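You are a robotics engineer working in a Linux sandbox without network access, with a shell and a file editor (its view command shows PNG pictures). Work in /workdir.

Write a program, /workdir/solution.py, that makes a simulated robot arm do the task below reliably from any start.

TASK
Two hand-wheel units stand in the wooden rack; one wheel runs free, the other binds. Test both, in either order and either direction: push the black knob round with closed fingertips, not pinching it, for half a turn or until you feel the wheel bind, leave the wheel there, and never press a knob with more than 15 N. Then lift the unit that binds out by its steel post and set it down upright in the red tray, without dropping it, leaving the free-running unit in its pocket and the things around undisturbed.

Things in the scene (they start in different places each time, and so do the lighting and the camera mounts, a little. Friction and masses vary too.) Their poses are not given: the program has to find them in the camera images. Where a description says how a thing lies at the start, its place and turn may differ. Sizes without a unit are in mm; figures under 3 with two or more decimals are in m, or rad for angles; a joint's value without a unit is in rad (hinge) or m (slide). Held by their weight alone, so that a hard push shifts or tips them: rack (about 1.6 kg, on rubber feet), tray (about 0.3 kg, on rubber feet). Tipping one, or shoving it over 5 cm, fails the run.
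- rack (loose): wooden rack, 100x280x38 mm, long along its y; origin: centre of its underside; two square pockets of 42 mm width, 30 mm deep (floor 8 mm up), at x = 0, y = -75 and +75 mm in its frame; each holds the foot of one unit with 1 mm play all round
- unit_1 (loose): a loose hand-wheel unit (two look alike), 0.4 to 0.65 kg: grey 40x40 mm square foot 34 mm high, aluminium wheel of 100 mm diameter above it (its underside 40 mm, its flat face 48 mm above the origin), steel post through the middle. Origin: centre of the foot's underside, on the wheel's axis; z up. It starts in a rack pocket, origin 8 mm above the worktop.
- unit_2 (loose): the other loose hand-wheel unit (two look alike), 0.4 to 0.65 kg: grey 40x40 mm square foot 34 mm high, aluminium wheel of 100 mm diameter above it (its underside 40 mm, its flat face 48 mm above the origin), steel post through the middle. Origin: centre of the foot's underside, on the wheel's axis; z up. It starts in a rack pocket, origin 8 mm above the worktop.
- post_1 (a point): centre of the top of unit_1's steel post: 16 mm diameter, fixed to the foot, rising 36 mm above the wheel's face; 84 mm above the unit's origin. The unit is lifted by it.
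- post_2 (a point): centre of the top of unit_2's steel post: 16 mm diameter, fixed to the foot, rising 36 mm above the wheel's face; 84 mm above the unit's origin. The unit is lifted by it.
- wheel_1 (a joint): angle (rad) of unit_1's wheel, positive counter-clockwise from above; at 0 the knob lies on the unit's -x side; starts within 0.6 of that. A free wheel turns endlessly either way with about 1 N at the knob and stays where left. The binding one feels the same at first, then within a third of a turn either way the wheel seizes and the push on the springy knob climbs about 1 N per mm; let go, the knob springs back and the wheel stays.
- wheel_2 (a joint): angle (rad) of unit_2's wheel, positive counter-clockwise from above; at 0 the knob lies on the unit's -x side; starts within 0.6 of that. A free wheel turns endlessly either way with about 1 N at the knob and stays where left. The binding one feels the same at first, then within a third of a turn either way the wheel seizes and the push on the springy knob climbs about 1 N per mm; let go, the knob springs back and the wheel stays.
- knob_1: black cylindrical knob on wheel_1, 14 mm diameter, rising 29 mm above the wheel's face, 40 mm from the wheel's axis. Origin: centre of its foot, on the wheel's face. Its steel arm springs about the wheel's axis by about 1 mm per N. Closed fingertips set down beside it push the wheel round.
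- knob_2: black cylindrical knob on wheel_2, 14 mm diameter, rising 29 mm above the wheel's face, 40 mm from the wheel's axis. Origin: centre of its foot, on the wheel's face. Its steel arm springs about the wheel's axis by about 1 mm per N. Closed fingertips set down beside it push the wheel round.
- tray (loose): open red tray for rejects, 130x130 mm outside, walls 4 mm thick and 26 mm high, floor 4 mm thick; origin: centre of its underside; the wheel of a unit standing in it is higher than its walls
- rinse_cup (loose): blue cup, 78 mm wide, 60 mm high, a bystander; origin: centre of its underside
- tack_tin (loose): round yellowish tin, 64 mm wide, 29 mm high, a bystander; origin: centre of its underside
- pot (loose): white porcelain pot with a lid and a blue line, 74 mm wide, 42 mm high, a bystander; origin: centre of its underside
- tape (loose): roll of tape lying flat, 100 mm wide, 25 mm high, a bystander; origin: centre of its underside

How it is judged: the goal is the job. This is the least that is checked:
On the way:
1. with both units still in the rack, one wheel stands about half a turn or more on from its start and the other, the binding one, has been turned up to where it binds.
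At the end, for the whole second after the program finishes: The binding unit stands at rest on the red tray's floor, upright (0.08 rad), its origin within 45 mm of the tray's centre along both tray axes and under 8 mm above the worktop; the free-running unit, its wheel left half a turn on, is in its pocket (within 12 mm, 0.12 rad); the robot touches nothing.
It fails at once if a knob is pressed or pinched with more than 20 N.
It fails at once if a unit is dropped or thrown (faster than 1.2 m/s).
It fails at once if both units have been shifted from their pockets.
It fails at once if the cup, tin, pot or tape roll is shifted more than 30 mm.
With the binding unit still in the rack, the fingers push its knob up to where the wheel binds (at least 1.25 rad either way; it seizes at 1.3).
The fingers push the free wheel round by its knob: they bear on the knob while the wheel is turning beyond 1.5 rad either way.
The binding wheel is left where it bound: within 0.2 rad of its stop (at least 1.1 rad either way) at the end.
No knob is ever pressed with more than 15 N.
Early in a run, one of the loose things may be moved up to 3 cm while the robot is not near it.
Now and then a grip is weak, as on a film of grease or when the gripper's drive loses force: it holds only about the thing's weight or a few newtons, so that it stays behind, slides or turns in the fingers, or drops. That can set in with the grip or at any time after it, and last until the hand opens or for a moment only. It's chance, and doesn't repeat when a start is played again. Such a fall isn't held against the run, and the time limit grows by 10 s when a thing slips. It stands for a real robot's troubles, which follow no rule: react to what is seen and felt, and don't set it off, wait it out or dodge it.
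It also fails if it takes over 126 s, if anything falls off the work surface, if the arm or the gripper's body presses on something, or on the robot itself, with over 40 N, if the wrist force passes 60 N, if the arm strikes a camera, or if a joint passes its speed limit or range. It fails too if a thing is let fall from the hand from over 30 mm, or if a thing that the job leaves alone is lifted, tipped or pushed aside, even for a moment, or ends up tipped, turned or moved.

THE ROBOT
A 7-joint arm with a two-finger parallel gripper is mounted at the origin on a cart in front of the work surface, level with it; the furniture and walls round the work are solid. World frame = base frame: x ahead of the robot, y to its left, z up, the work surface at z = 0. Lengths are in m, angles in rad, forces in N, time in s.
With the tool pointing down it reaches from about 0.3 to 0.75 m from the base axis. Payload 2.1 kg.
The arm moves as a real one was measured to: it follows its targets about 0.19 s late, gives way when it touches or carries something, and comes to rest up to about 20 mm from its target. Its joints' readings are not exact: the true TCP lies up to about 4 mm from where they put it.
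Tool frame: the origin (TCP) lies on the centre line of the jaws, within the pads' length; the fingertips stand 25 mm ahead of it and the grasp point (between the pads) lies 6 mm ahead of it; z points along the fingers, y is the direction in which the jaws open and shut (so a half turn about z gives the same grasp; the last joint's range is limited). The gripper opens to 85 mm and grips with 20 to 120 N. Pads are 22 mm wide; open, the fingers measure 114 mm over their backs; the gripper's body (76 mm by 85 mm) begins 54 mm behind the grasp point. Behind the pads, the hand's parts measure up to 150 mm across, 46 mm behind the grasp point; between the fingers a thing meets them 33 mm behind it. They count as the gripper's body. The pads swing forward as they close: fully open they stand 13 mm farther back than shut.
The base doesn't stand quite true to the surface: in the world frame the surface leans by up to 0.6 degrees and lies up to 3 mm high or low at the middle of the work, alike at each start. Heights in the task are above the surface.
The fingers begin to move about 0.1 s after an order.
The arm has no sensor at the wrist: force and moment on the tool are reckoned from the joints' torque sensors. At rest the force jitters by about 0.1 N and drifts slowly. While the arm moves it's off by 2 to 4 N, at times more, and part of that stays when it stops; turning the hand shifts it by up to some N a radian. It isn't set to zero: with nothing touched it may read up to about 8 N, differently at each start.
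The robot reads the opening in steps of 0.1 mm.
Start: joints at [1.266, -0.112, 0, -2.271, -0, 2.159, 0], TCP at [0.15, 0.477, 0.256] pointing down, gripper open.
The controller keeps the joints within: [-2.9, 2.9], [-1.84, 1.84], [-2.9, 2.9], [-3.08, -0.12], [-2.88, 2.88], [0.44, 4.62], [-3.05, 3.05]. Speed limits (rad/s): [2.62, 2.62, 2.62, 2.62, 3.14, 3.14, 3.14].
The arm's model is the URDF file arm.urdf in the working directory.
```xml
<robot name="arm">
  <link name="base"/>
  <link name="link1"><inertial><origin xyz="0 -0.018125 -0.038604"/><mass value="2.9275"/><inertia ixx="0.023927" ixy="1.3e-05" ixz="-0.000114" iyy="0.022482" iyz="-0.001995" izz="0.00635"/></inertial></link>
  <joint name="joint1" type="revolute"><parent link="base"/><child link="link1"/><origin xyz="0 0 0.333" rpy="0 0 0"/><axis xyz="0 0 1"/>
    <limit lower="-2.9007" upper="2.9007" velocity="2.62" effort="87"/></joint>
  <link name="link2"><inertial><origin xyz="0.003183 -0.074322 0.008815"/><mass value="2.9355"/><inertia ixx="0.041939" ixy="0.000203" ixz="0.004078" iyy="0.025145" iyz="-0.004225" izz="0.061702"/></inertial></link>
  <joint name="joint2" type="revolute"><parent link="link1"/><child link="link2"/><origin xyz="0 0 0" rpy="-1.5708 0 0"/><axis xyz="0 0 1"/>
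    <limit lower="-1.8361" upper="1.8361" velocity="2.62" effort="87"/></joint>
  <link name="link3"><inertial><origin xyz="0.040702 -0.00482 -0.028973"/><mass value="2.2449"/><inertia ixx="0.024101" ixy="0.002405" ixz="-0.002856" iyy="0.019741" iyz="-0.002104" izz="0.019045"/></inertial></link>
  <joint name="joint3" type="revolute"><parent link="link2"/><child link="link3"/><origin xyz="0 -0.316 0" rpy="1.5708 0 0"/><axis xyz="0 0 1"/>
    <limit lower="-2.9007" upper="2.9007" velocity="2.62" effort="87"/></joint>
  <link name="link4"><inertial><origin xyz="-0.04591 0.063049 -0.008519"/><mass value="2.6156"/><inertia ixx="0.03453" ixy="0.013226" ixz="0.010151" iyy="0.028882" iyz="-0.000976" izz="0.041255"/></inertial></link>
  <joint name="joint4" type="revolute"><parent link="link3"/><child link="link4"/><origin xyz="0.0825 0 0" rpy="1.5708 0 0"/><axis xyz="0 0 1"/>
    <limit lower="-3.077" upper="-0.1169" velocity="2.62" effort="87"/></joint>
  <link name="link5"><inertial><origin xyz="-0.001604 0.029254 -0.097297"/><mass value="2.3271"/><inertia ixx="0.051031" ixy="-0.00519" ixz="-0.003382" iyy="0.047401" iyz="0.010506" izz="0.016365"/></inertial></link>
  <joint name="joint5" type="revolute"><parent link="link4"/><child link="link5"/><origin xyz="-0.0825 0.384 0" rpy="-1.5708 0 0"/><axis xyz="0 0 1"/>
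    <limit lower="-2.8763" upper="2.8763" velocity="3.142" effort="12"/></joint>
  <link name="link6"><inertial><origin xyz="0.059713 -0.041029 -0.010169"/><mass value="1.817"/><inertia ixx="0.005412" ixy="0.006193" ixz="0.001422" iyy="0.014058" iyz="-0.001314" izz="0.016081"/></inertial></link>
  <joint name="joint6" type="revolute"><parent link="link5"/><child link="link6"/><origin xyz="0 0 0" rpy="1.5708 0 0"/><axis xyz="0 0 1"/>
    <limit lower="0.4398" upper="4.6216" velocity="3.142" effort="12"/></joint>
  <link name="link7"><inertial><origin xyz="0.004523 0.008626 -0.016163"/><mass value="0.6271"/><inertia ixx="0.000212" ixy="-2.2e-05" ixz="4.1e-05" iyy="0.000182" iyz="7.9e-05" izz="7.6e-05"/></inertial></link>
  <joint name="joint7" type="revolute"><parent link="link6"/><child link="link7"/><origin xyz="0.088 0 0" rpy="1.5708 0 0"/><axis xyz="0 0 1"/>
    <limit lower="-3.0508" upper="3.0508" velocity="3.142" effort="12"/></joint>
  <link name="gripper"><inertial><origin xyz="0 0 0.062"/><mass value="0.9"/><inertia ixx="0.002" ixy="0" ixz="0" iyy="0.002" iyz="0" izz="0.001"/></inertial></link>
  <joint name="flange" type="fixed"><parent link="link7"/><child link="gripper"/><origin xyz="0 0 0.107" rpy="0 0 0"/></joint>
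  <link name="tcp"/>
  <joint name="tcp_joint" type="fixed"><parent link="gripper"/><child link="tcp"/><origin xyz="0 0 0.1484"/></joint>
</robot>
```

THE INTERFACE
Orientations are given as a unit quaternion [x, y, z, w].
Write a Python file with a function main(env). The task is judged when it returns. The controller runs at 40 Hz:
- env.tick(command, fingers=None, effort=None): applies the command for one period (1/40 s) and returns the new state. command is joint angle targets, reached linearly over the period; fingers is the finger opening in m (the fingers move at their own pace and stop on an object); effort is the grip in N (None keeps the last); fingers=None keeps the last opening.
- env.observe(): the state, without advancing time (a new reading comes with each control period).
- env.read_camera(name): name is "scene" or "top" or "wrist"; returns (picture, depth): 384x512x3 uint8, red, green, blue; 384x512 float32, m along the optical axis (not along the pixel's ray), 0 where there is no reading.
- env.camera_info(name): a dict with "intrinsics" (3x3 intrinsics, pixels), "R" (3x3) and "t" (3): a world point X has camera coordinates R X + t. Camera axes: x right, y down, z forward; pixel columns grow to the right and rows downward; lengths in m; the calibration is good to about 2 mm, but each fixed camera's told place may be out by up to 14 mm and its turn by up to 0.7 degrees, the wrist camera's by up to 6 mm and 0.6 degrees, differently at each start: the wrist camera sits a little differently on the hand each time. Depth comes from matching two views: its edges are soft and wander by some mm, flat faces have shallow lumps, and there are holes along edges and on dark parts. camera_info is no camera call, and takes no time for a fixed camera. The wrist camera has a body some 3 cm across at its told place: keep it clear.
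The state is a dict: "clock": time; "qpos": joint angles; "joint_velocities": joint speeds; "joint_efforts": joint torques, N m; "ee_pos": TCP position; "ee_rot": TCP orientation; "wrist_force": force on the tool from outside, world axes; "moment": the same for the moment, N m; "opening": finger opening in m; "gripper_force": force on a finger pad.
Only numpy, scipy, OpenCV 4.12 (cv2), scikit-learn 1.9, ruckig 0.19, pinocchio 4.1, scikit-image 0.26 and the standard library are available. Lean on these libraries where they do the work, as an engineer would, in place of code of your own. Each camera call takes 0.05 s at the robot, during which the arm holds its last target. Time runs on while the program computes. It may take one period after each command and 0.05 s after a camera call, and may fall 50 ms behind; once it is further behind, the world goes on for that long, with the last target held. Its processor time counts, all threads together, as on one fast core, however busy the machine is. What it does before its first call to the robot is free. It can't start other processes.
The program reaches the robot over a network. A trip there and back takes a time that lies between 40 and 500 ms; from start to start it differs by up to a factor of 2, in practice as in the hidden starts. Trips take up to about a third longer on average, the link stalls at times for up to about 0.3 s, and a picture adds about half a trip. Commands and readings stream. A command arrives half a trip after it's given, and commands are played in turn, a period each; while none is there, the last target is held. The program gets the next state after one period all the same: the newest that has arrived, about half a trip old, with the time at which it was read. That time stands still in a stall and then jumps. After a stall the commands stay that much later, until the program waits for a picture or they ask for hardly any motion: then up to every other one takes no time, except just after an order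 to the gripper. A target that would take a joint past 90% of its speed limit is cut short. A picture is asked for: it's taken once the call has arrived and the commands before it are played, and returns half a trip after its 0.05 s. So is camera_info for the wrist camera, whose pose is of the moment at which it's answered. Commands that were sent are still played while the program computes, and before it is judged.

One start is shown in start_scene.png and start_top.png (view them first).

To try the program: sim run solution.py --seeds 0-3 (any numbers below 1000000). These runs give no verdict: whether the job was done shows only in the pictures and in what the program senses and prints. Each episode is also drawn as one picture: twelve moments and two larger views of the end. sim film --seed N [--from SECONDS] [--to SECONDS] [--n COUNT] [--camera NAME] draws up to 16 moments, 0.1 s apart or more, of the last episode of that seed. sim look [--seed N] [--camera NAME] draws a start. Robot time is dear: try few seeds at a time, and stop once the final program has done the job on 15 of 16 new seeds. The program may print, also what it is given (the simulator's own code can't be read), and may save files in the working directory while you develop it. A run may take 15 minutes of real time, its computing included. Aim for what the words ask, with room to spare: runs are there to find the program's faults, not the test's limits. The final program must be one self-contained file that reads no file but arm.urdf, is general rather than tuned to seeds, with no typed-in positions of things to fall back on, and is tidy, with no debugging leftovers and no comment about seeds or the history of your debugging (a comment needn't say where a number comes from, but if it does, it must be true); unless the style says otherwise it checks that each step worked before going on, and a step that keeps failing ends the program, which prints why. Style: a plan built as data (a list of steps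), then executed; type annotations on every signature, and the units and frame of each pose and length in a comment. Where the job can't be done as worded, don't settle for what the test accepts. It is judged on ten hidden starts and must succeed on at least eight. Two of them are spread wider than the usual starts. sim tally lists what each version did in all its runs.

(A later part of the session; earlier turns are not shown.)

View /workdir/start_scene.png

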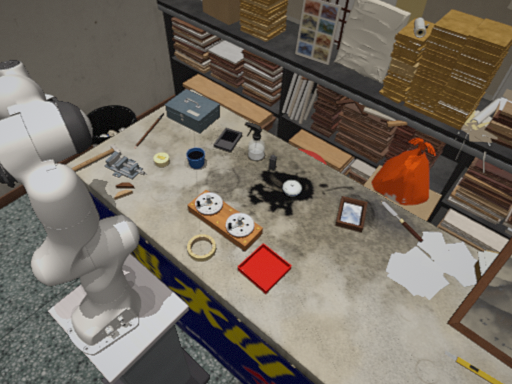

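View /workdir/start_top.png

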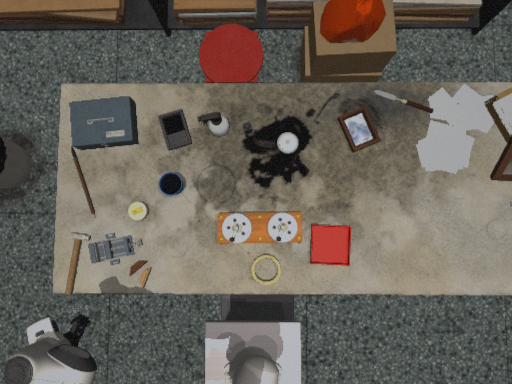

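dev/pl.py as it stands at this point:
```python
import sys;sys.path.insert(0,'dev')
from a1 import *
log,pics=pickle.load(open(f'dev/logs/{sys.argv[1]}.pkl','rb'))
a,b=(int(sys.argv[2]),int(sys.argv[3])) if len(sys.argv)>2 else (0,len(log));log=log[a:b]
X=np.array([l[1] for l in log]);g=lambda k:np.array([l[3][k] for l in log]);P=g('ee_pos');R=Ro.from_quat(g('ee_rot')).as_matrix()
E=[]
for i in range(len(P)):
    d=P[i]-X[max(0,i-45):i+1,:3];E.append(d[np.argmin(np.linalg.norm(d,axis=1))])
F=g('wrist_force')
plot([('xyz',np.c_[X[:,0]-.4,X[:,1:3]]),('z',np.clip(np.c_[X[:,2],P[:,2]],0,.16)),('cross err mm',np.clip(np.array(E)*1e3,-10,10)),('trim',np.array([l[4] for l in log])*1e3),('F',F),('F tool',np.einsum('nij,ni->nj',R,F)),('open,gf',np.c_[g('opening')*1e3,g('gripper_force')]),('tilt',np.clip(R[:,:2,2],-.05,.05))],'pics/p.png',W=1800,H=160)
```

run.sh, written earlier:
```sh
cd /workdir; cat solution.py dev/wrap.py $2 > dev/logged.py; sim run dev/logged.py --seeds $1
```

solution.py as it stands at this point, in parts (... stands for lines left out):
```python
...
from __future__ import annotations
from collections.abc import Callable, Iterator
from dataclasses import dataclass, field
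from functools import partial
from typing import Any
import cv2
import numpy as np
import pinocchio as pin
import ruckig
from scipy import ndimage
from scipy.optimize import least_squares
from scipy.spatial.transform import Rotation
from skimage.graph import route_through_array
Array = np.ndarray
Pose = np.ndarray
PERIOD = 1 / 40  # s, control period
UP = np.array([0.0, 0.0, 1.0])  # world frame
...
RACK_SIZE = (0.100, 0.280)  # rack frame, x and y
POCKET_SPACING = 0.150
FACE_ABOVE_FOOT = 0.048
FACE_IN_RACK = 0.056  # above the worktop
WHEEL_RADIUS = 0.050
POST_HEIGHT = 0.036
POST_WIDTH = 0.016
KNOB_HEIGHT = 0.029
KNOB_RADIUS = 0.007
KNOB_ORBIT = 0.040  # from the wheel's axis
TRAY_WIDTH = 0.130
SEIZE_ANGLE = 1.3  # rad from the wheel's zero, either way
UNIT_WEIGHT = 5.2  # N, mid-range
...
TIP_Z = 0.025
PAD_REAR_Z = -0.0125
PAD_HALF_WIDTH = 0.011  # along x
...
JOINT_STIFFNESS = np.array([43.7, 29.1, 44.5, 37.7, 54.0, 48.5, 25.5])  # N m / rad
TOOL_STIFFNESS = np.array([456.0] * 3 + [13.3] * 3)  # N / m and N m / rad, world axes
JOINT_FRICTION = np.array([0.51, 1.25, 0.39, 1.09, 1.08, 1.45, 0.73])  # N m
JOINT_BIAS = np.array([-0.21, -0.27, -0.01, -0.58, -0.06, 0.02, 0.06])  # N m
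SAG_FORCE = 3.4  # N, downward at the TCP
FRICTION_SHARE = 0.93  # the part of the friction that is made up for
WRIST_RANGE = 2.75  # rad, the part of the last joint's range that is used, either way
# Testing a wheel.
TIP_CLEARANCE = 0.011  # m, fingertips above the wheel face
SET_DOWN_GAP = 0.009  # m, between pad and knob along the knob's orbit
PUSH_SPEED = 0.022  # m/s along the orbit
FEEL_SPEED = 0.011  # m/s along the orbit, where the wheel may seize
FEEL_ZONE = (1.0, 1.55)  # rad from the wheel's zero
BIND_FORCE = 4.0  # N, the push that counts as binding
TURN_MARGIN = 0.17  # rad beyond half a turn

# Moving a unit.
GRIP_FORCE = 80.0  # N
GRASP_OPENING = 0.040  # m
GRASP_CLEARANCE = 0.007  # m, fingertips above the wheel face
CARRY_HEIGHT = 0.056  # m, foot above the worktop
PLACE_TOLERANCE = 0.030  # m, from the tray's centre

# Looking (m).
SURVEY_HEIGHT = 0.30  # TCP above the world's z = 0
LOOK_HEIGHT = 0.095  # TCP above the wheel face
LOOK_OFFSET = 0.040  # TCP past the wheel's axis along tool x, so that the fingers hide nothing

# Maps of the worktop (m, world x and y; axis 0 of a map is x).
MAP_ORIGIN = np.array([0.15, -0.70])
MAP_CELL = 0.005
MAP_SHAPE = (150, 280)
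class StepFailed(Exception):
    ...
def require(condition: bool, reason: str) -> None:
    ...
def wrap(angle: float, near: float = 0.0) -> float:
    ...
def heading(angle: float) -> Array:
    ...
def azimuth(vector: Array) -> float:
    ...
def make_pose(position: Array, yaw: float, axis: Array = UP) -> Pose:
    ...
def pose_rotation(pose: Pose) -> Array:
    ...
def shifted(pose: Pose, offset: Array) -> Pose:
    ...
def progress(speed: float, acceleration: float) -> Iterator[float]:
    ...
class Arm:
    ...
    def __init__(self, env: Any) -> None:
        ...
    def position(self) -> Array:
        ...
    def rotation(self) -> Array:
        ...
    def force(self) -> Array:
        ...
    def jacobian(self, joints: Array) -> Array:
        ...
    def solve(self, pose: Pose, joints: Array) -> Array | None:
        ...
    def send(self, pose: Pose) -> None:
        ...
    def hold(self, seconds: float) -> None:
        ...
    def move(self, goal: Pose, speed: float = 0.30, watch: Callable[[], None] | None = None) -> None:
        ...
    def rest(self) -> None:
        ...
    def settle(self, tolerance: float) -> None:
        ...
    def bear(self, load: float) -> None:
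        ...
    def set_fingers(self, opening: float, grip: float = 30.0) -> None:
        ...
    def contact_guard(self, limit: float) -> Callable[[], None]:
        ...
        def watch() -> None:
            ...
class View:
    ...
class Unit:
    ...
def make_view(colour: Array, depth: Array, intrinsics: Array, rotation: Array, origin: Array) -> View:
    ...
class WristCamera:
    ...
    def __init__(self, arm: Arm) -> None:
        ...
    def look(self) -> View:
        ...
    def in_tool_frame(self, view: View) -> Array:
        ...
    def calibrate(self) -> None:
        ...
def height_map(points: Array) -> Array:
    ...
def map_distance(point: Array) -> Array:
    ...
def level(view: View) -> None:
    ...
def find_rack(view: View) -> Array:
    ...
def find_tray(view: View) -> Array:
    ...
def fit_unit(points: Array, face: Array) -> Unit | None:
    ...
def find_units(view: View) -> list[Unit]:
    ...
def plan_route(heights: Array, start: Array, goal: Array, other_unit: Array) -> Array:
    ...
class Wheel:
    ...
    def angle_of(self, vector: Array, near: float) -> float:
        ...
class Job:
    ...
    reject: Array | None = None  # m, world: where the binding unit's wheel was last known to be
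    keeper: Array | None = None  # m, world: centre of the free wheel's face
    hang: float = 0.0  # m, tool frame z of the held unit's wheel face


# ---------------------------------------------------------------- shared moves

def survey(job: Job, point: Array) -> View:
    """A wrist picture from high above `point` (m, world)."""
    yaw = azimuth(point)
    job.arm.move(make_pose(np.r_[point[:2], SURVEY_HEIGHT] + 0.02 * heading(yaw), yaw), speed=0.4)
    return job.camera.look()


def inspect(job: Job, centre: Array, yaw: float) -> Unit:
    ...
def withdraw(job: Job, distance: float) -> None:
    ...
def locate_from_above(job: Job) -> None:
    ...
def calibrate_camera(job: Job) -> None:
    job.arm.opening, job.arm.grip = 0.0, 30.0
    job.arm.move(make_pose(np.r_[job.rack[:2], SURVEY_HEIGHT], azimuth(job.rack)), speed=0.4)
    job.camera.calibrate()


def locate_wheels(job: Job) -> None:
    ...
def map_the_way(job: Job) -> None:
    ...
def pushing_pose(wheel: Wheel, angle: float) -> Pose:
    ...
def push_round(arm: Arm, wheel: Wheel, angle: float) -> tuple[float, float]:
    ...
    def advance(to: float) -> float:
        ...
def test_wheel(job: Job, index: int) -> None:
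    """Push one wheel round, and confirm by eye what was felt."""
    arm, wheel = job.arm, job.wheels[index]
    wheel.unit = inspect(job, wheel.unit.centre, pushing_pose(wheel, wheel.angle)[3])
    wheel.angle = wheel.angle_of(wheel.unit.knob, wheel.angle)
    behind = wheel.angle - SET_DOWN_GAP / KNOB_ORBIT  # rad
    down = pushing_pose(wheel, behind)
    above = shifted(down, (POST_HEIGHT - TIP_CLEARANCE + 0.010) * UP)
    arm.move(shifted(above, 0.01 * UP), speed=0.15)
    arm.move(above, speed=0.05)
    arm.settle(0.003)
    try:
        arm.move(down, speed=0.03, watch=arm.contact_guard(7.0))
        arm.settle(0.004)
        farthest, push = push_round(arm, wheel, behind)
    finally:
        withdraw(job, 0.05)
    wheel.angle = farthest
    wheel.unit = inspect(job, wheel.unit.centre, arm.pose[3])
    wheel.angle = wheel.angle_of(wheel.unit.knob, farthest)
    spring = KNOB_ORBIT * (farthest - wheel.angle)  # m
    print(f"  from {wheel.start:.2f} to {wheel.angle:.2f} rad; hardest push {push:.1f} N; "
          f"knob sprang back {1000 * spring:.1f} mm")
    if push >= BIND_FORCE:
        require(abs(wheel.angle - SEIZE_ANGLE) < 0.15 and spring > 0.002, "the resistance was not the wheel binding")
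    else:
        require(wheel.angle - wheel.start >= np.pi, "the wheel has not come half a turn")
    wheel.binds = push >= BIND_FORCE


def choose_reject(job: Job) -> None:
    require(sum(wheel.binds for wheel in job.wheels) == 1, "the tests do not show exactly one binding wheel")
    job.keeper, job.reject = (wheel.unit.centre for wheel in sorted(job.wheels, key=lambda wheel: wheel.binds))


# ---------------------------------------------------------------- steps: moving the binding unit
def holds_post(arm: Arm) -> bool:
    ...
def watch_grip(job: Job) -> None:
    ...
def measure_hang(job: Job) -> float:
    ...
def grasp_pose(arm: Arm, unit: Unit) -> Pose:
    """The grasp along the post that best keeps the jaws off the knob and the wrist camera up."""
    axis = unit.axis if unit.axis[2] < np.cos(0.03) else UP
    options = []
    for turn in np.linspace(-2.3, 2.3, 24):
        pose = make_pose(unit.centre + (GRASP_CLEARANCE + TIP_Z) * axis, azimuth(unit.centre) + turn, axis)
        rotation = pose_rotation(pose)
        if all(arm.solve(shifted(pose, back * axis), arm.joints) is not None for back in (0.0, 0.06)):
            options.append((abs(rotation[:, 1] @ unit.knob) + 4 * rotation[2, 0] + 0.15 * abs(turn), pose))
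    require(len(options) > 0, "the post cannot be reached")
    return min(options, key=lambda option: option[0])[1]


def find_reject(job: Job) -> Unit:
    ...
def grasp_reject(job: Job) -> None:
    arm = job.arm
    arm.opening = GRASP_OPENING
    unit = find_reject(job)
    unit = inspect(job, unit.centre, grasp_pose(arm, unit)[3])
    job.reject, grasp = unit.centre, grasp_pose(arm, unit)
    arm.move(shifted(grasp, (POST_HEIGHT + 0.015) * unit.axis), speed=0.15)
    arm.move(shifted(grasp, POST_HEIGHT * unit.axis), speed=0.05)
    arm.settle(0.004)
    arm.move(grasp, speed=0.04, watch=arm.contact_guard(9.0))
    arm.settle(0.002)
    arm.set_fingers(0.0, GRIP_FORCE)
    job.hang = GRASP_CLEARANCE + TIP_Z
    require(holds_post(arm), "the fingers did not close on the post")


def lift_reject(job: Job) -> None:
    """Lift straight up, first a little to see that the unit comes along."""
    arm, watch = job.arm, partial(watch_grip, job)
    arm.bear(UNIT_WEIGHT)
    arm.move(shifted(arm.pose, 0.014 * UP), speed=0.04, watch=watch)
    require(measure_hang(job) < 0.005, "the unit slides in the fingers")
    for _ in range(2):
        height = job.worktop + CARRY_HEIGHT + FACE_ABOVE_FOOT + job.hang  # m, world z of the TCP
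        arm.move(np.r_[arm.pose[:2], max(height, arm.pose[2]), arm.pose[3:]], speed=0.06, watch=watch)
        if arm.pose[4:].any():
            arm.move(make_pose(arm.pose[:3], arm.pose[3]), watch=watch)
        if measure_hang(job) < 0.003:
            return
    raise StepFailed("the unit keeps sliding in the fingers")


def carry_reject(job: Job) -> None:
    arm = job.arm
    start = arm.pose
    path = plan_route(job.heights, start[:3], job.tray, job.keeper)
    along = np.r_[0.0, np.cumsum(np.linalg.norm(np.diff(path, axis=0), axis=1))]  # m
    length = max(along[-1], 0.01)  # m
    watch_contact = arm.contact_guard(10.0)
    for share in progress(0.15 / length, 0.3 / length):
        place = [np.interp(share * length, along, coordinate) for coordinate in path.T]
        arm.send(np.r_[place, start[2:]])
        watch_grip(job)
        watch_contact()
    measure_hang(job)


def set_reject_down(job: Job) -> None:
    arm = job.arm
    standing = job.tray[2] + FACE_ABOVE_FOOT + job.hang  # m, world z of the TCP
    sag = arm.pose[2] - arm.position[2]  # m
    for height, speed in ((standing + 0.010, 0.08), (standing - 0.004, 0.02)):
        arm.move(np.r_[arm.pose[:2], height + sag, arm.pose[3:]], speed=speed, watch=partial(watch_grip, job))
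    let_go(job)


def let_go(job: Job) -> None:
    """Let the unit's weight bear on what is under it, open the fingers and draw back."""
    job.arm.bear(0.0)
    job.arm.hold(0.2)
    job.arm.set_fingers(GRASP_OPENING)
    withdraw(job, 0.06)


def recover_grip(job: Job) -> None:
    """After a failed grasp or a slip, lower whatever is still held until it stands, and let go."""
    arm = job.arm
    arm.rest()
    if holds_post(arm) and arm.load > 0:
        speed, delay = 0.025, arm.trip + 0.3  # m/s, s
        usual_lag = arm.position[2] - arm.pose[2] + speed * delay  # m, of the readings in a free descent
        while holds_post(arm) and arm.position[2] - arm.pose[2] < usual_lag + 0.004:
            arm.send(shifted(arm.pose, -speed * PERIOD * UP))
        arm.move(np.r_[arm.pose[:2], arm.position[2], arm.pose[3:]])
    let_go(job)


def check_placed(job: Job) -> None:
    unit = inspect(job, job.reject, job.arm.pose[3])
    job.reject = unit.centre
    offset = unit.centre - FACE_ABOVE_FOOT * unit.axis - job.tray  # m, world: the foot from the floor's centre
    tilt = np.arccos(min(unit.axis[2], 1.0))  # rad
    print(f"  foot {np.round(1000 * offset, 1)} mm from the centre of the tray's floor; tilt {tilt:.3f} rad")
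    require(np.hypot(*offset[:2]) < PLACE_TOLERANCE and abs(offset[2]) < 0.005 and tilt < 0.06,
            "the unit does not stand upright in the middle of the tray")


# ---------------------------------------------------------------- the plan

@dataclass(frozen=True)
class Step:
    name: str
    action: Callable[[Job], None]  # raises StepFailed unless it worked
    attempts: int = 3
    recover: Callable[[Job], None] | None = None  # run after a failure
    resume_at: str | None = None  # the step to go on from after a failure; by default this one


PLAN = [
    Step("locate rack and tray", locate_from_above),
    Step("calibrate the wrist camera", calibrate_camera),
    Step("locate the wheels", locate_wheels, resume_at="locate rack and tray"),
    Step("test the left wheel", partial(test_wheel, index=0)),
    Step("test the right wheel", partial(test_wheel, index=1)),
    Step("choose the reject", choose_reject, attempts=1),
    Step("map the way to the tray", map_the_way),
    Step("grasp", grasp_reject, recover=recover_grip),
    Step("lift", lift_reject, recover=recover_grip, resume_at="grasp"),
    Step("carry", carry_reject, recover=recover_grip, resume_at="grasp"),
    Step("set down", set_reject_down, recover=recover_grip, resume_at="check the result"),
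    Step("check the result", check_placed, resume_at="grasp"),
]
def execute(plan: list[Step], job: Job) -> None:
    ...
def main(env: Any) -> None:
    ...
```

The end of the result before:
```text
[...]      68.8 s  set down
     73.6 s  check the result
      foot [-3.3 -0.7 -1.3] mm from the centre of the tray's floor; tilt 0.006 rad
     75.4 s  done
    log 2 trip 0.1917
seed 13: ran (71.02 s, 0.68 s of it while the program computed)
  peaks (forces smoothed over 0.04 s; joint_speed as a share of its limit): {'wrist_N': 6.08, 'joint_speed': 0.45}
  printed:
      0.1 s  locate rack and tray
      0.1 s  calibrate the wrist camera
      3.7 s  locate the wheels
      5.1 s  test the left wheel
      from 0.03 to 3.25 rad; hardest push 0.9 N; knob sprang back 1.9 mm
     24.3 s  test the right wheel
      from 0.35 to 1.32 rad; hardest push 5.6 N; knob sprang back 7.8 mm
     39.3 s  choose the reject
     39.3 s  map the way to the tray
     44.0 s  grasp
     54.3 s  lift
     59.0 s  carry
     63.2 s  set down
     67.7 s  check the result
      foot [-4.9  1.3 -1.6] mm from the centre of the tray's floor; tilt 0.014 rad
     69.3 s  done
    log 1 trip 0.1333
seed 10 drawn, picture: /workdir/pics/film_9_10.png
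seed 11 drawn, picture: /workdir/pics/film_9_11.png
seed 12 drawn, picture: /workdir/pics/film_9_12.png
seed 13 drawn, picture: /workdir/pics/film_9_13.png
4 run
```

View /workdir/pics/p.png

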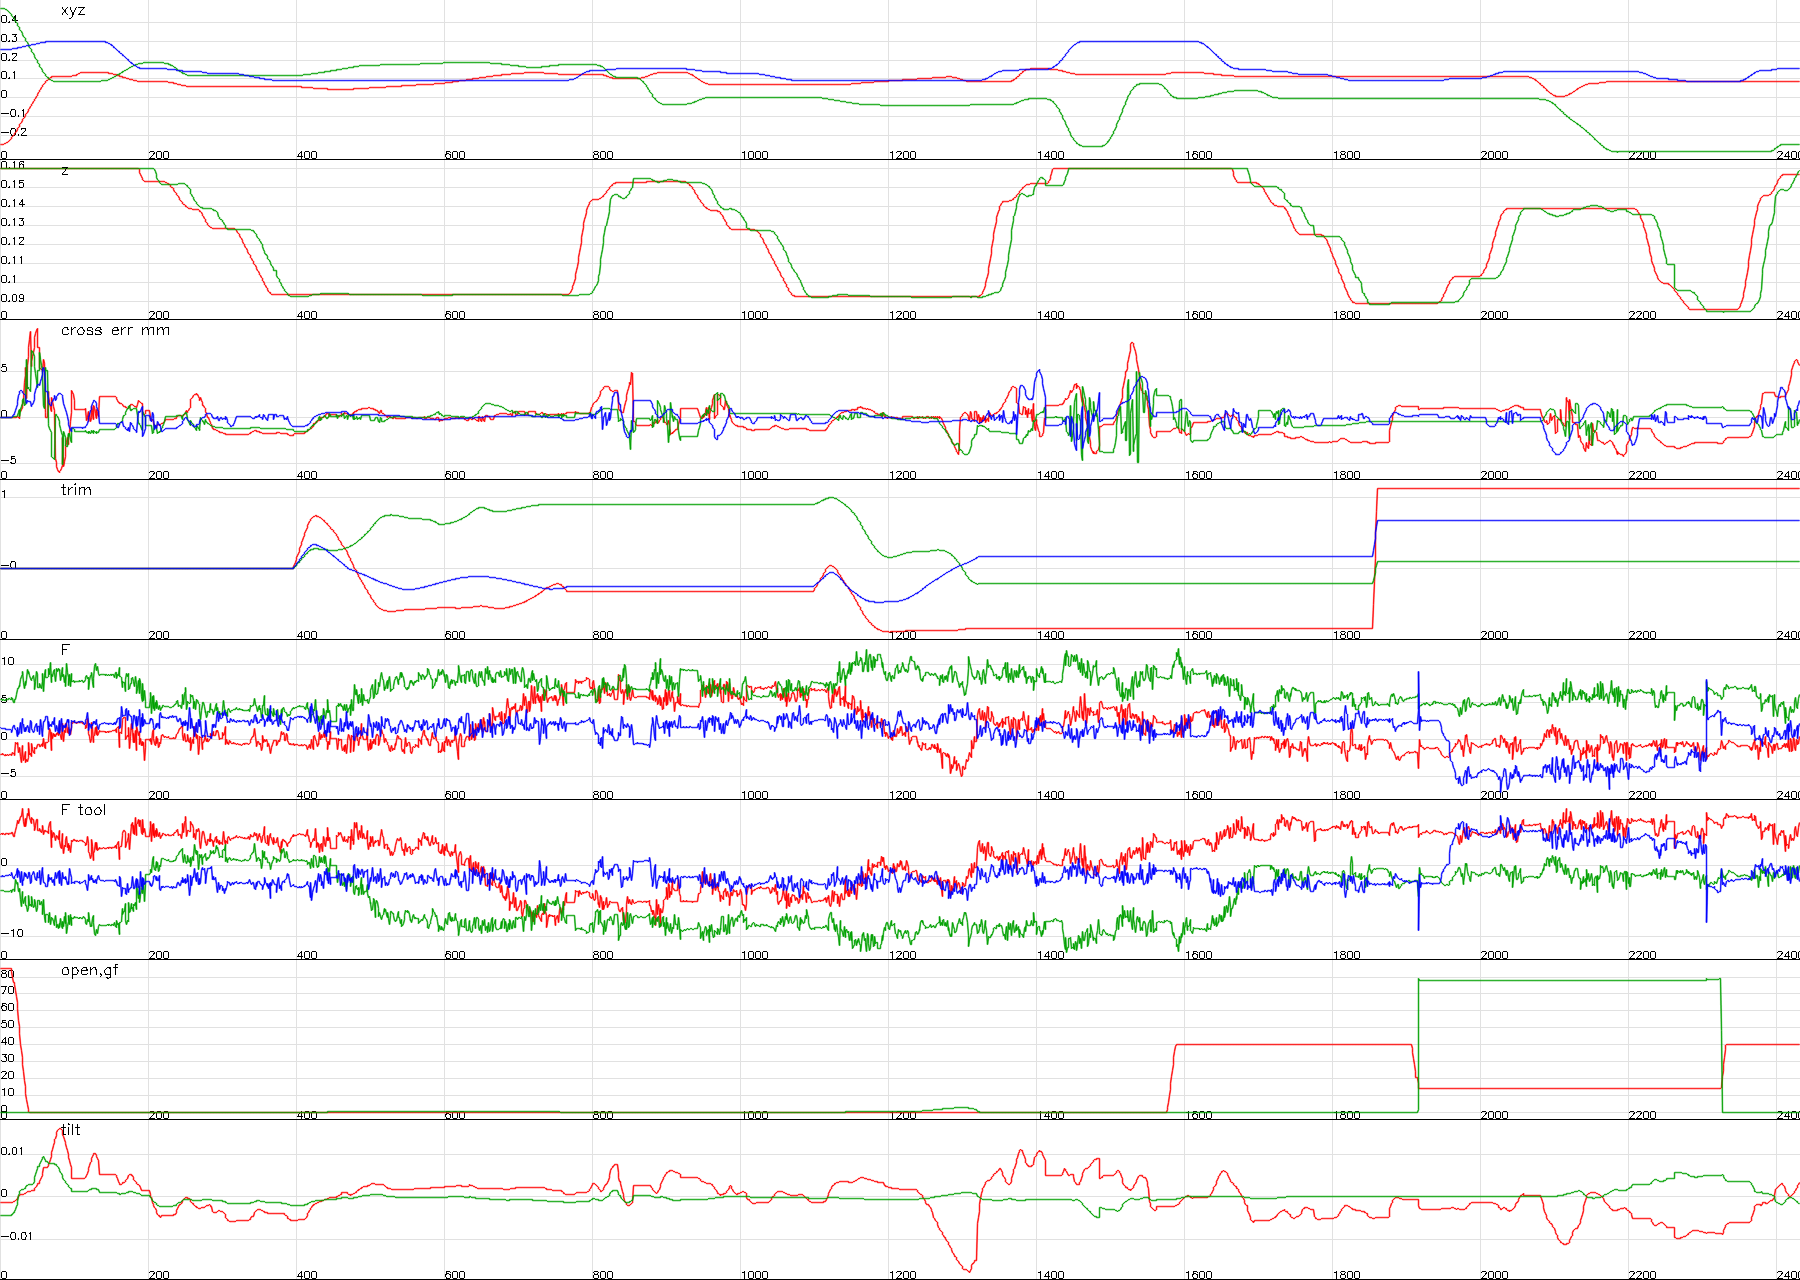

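```bash
cd /workdir; python - <<'E'
s=open('solution.py').read()
def rep(a,b):
    global s
    assert s.count(a)==1,a
    s=s.replace(a,b)
rep("TURN_MARGIN = 0.17","TURN_MARGIN = 0.21")
rep("CARRY_HEIGHT = 0.056  # m, foot above the worktop","CARRY_HEIGHT = 0.066  # m, foot above the worktop: a unit that slides down the fingers still clears the rack")
rep("SURVEY_HEIGHT = 0.30  # TCP above the world's z = 0","SURVEY_HEIGHT = 0.30  # TCP above the world's z = 0\nSURVEY_REACH = (0.34, 0.72)  # TCP from the base axis")
rep('''    yaw = azimuth(point)
    job.arm.move(make_pose(np.r_[point[:2], SURVEY_HEIGHT] + 0.02 * heading(yaw), yaw), speed=0.4)
    return job.camera.look()
''','''    job.arm.move(survey_pose(point), speed=0.4)
    return job.camera.look()
''')
rep('''def survey(job''','''def survey_pose(point: Array) -> Pose:
    """The pose high above `point` (m, world) from which the wrist camera overlooks it."""
    yaw, reach = azimuth(point), np.clip(np.hypot(*point[:2]) + 0.02, *SURVEY_REACH)  # rad, m
    return make_pose(reach * heading(yaw) + SURVEY_HEIGHT * UP, yaw)


def survey(job''')
rep("job.arm.move(make_pose(np.r_[job.rack[:2], SURVEY_HEIGHT], azimuth(job.rack)), speed=0.4)","job.arm.move(survey_pose(job.rack), speed=0.4)")
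a=s.index('    if push >= BIND_FORCE:\n        require');b=s.index('def choose_reject')
s=s[:a]+'''    wheel.binds = bool(wheel.angle - wheel.start < np.pi)
    if wheel.binds:
        require(push >= BIND_FORCE, "the wheel has neither bound nor come half a turn")
        require(abs(wheel.angle - SEIZE_ANGLE) < 0.3 and 0.004 < spring < 0.02,
                "what resisted the push was not the wheel binding")


'''+s[b:]
rep("np.linspace(-2.3, 2.3, 24)","np.linspace(-WRIST_RANGE, WRIST_RANGE, 29)")
rep("for back in (0.0, 0.06)","for back in (0.0, APPROACH)")
rep("GRASP_CLEARANCE = 0.007  # m, fingertips above the wheel face","GRASP_CLEARANCE = 0.008  # m, fingertips above the wheel face\nAPPROACH = 0.065  # m along the post, from the grasp to where the hand is clear of the unit")
rep("arm.move(shifted(grasp, (POST_HEIGHT + 0.015) * unit.axis), speed=0.15)\n    arm.move(shifted(grasp, POST_HEIGHT * unit.axis), speed=0.05)","arm.move(shifted(grasp, APPROACH * unit.axis), speed=0.2)\n    arm.move(shifted(grasp, POST_HEIGHT * unit.axis), speed=0.06)")
rep('''    require(holds_post(arm), "the fingers did not close on the post")''','''    require(holds_post(arm), "the fingers did not close on the post")
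    require(arm.state["gripper_force"] > GRIP_FORCE / 2, "the grip is weak")''')
rep('''    require(measure_hang(job) < 0.005, "the unit slides in the fingers")''','''    require(measure_hang(job) < 0.005, "the unit slides in the fingers")
    require(arm.state["gripper_force"] > GRIP_FORCE / 2, "the grip has weakened")''')
rep('''        place = [np.interp(share * length, along, coordinate) for coordinate in path.T]
        arm.send(np.r_[place, start[2:]])''','''        place = np.array([np.interp(share * length, along, coordinate) for coordinate in path.T])  # m, world
        arm.send(make_pose(np.r_[place, start[2]], start[3] + azimuth(place) - azimuth(start)))''')
rep("(standing - 0.004, 0.02)","(standing - 0.006, 0.02)")
rep("withdraw(job, 0.06)","withdraw(job, APPROACH)")
a=s.index('        speed, delay = 0.025');b=s.index('        arm.move(np.r_[arm.pose[:2], arm.position[2]')
s=s[:a]+'''        hanging, support = arm.force[2], 0.0  # N, world z
        lowest = job.worktop + 0.03  # m, world z of the TCP
        while holds_post(arm) and support < 6.5 and arm.pose[2] > lowest:
            arm.send(shifted(arm.pose, -0.02 * PERIOD * UP))
            support += 0.25 * (arm.force[2] - hanging - support)
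'''+s[b:]
rep('''Step("carry", carry_reject, recover=recover_grip, resume_at="grasp")''','''Step("carry", carry_reject, recover=recover_grip, resume_at="check the result")''')
rep('''Step("check the result", check_placed, resume_at="grasp")''','''Step("check the result", check_placed, attempts=4, resume_at="grasp")''')
open('solution.py','w').write(s)
E
cat > dev/inj.py <<'E'

# development only: let the unit go once, to exercise the recovery
_m2=main
def main(env):
    st={'n':None}
    oc=execute
    def ex(plan,job): st['job']=job;oc(plan,job)
    globals()['execute']=ex
    class E:
        def tick(s,q,f=None,e=None):
            j=st.get('job')
            if j and j.arm.load>5 and st['n'] is None and TRIGGER(j): st['n']=14;print('INJECT',j.arm.pose)
            if st['n']: st['n']-=1;f=0.0185
            return env.tick(q,f,e)
        def observe(s): return env.observe()
        def camera_info(s,n): return env.camera_info(n)
        def read_camera(s,n): return env.read_camera(n)
    try:_m2(E())
    finally: globals()['execute']=oc
E
(cat dev/inj.py; echo "TRIGGER=lambda j: np.linalg.norm(j.arm.pose[:2]-j.tray[:2])<0.085") > dev/injB.py
(cat dev/inj.py; echo "TRIGGER=lambda j: True") > dev/injA.py
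bash dev/run.sh 14 dev/injA.py; bash dev/run.sh 15 dev/injB.py
```

```text
seed 14: ran (108.02 s, 0.7 s of it while the program computed)
  peaks (forces smoothed over 0.04 s; joint_speed as a share of its limit): {'wrist_N': 7.01, 'joint_speed': 0.62}
  printed:
      0.2 s  locate rack and tray
      0.2 s  calibrate the wrist camera
      3.9 s  locate the wheels
      5.0 s  test the left wheel
      from 0.10 to 1.31 rad; hardest push 6.0 N; knob sprang back 9.0 mm
     20.8 s  test the right wheel
      from 0.26 to 3.50 rad; hardest push 0.9 N; knob sprang back 2.2 mm
     39.9 s  choose the reject
     39.9 s  map the way to the tray
     44.9 s  grasp
     55.4 s  lift
    INJECT [5.33763953e-01 4.39700380e-04 8.98894340e-02 1.57225234e+00
     0.00000000e+00 0.00000000e+00]
      failed: the unit slides in the fingers
     61.8 s  grasp
     71.5 s  lift
      failed: the unit slipped out of the fingers
     77.6 s  grasp
     90.2 s  lift
     94.3 s  carry
    100.2 s  set down
    104.8 s  check the result
      foot [-0.4  2.3 -1.3] mm from the centre of the tray's floor; tilt 0.010 rad
    106.4 s  done
    log 5 trip 0.1583
seed 14 drawn, picture: /workdir/pics/film_10_14.png
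1 run
seed 15: ran (102.19 s, 0.66 s of it while the program computed)
  peaks (forces smoothed over 0.04 s; joint_speed as a share of its limit): {'wrist_N': 6.93, 'joint_speed': 0.56}
  printed:
      0.2 s  locate rack and tray
      0.2 s  calibrate the wrist camera
      3.7 s  locate the wheels
      4.8 s  test the left wheel
      from 0.53 to 1.32 rad; hardest push 6.0 N; knob sprang back 7.1 mm
     19.9 s  test the right wheel
      from 0.49 to 3.75 rad; hardest push 0.9 N; knob sprang back 2.0 mm
     40.1 s  choose the reject
     40.1 s  map the way to the tray
     45.5 s  grasp
     55.8 s  lift
     60.1 s  carry
    INJECT [ 0.48316003 -0.31478635  0.14800869  0.60113142  0.          0.        ]
      failed: the unit slipped out of the fingers
     69.8 s  check the result
      failed: the unit is not where it was expected
     71.4 s  grasp
     84.5 s  lift
     91.4 s  carry
     94.2 s  set down
     98.9 s  check the result
      foot [-7.1  2.4 -2.6] mm from the centre of the tray's floor; tilt 0.003 rad
    100.5 s  done
    log 6 trip 0.1917
seed 15 drawn, picture: /workdir/pics/film_11_15.png
1 run
```

```bash
cd /workdir; python dev/pl.py 5 1850 3200; sim film --seed 15 --from 64 --to 94 --n 16 --camera wrist
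```

View /workdir/pics/p.png

```text
picture: /workdir/pics/part_0_15.png
```

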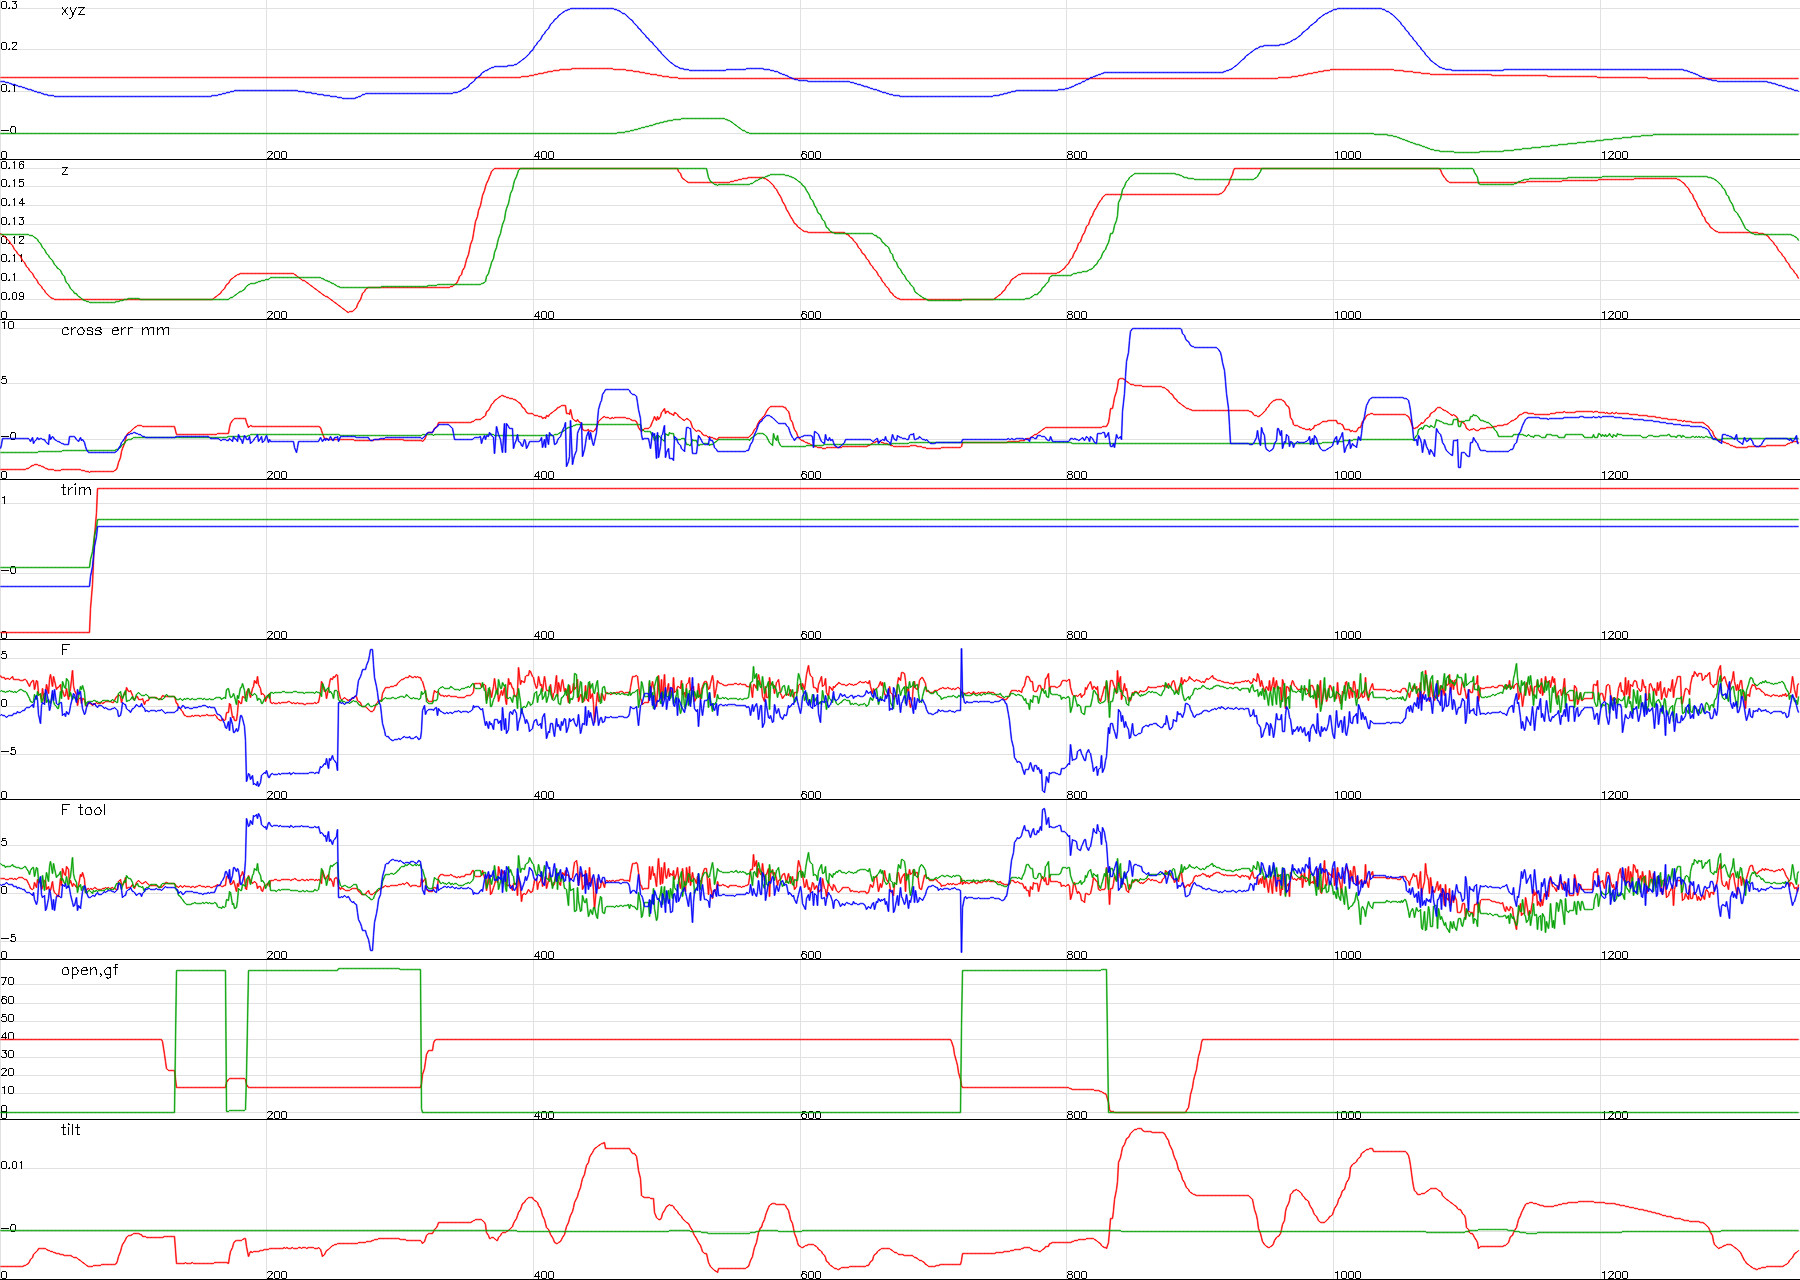

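View /workdir/pics/part_0_15.png

```bash
cd /workdir; python dev/pl.py 6 2000 3500; cat > dev/pv.py <<'E'
import sys;sys.path[:0]=['.','dev']
import solution as S,pickle,numpy as np,cv2
np.set_printoptions(precision=3,suppress=True)
log,pics=pickle.load(open(f'dev/logs/{sys.argv[1]}.pkl','rb'));o=[]
for n,a,st in pics[int(sys.argv[2]):]:
    v=S.make_view(*a);print(n,round(st['clock'],1),[(u.centre,u.axis,round(S.azimuth(u.knob),2)) for u in S.find_units(v)]);o.append(a[0][...,::-1])
while len(o)%4:o.append(o[0]*0)
cv2.imwrite('pics/m.png',np.vstack([np.hstack(o[i:i+4]) for i in range(0,len(o),4)]))
E
python dev/pv.py 6 9
```

View /workdir/pics/m.png

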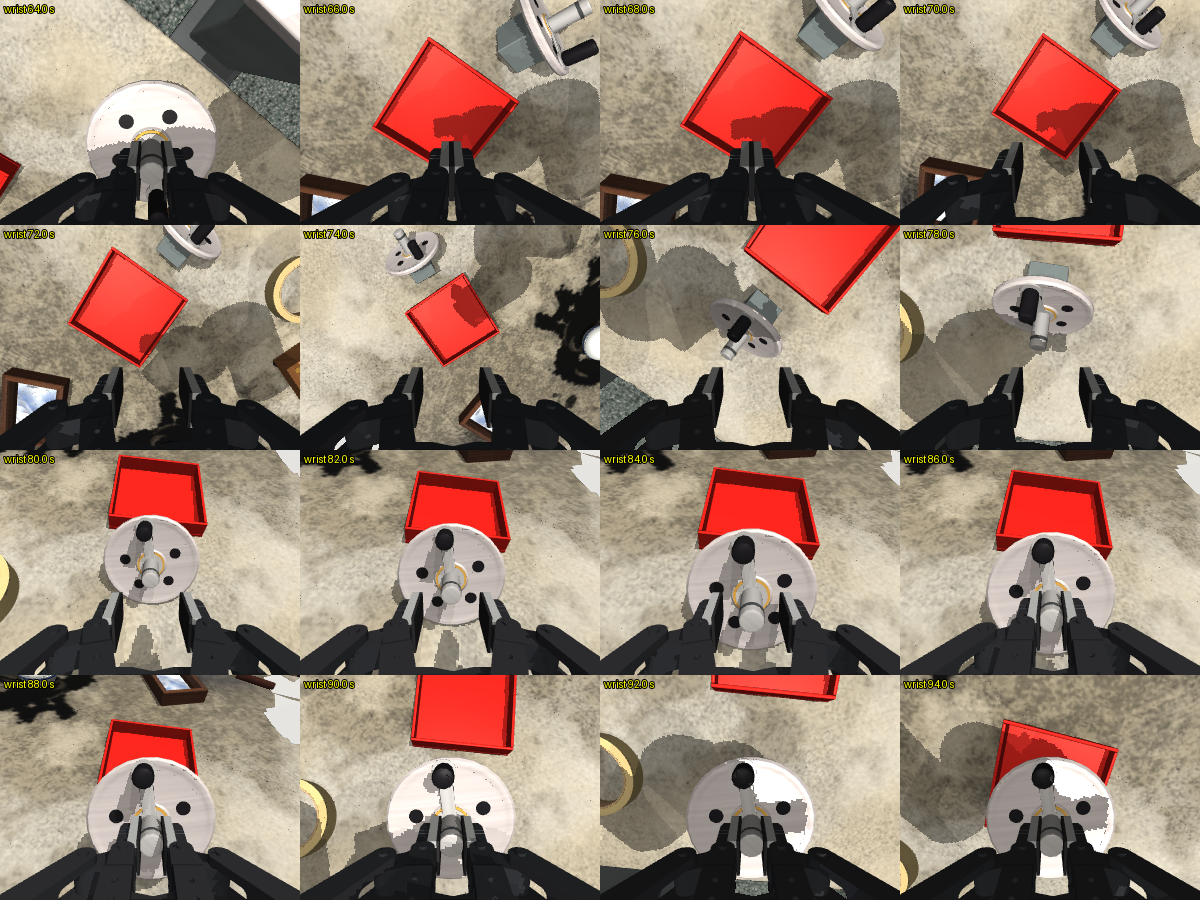

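```text
1662 47.2 [(array([ 0.466, -0.004,  0.058]), array([-0.023,  0.005,  1.   ]), 0.43), (array([0.505, 0.142, 0.057]), array([-0.016,  0.006,  1.   ]), 1.57)]
1742 49.8 [(array([0.504, 0.146, 0.057]), array([-0.012, -0.007,  1.   ]), 1.54)]
2040 57.8 [(array([0.504, 0.147, 0.071]), array([ 0.003, -0.004,  1.   ]), 1.58)]
2109 60.1 [(array([0.505, 0.147, 0.116]), array([-0.003, -0.006,  1.   ]), 1.59)]
2356 66.8 []
2522 71.4 []
2589 73.7 [(array([ 0.42 , -0.327,  0.043]), array([-0.822,  0.031,  0.569]), 0.44)]
2699 77.0 [(array([ 0.42 , -0.319,  0.043]), array([-0.81 ,  0.019,  0.586]), 0.37)]
3057 86.5 [(array([ 0.417, -0.32 ,  0.051]), array([-0.763,  0.03 ,  0.645]), 0.42)]
3236 91.4 [(array([ 0.391, -0.316,  0.115]), array([0.053, 0.001, 0.999]), 0.26)]
3326 94.2 [(array([ 0.563, -0.328,  0.115]), array([0.052, 0.012, 0.999]), 0.42)]
3559 100.5 [(array([ 0.558, -0.328,  0.051]), array([ 0.003, -0.   ,  1.   ]), 0.42)]
```

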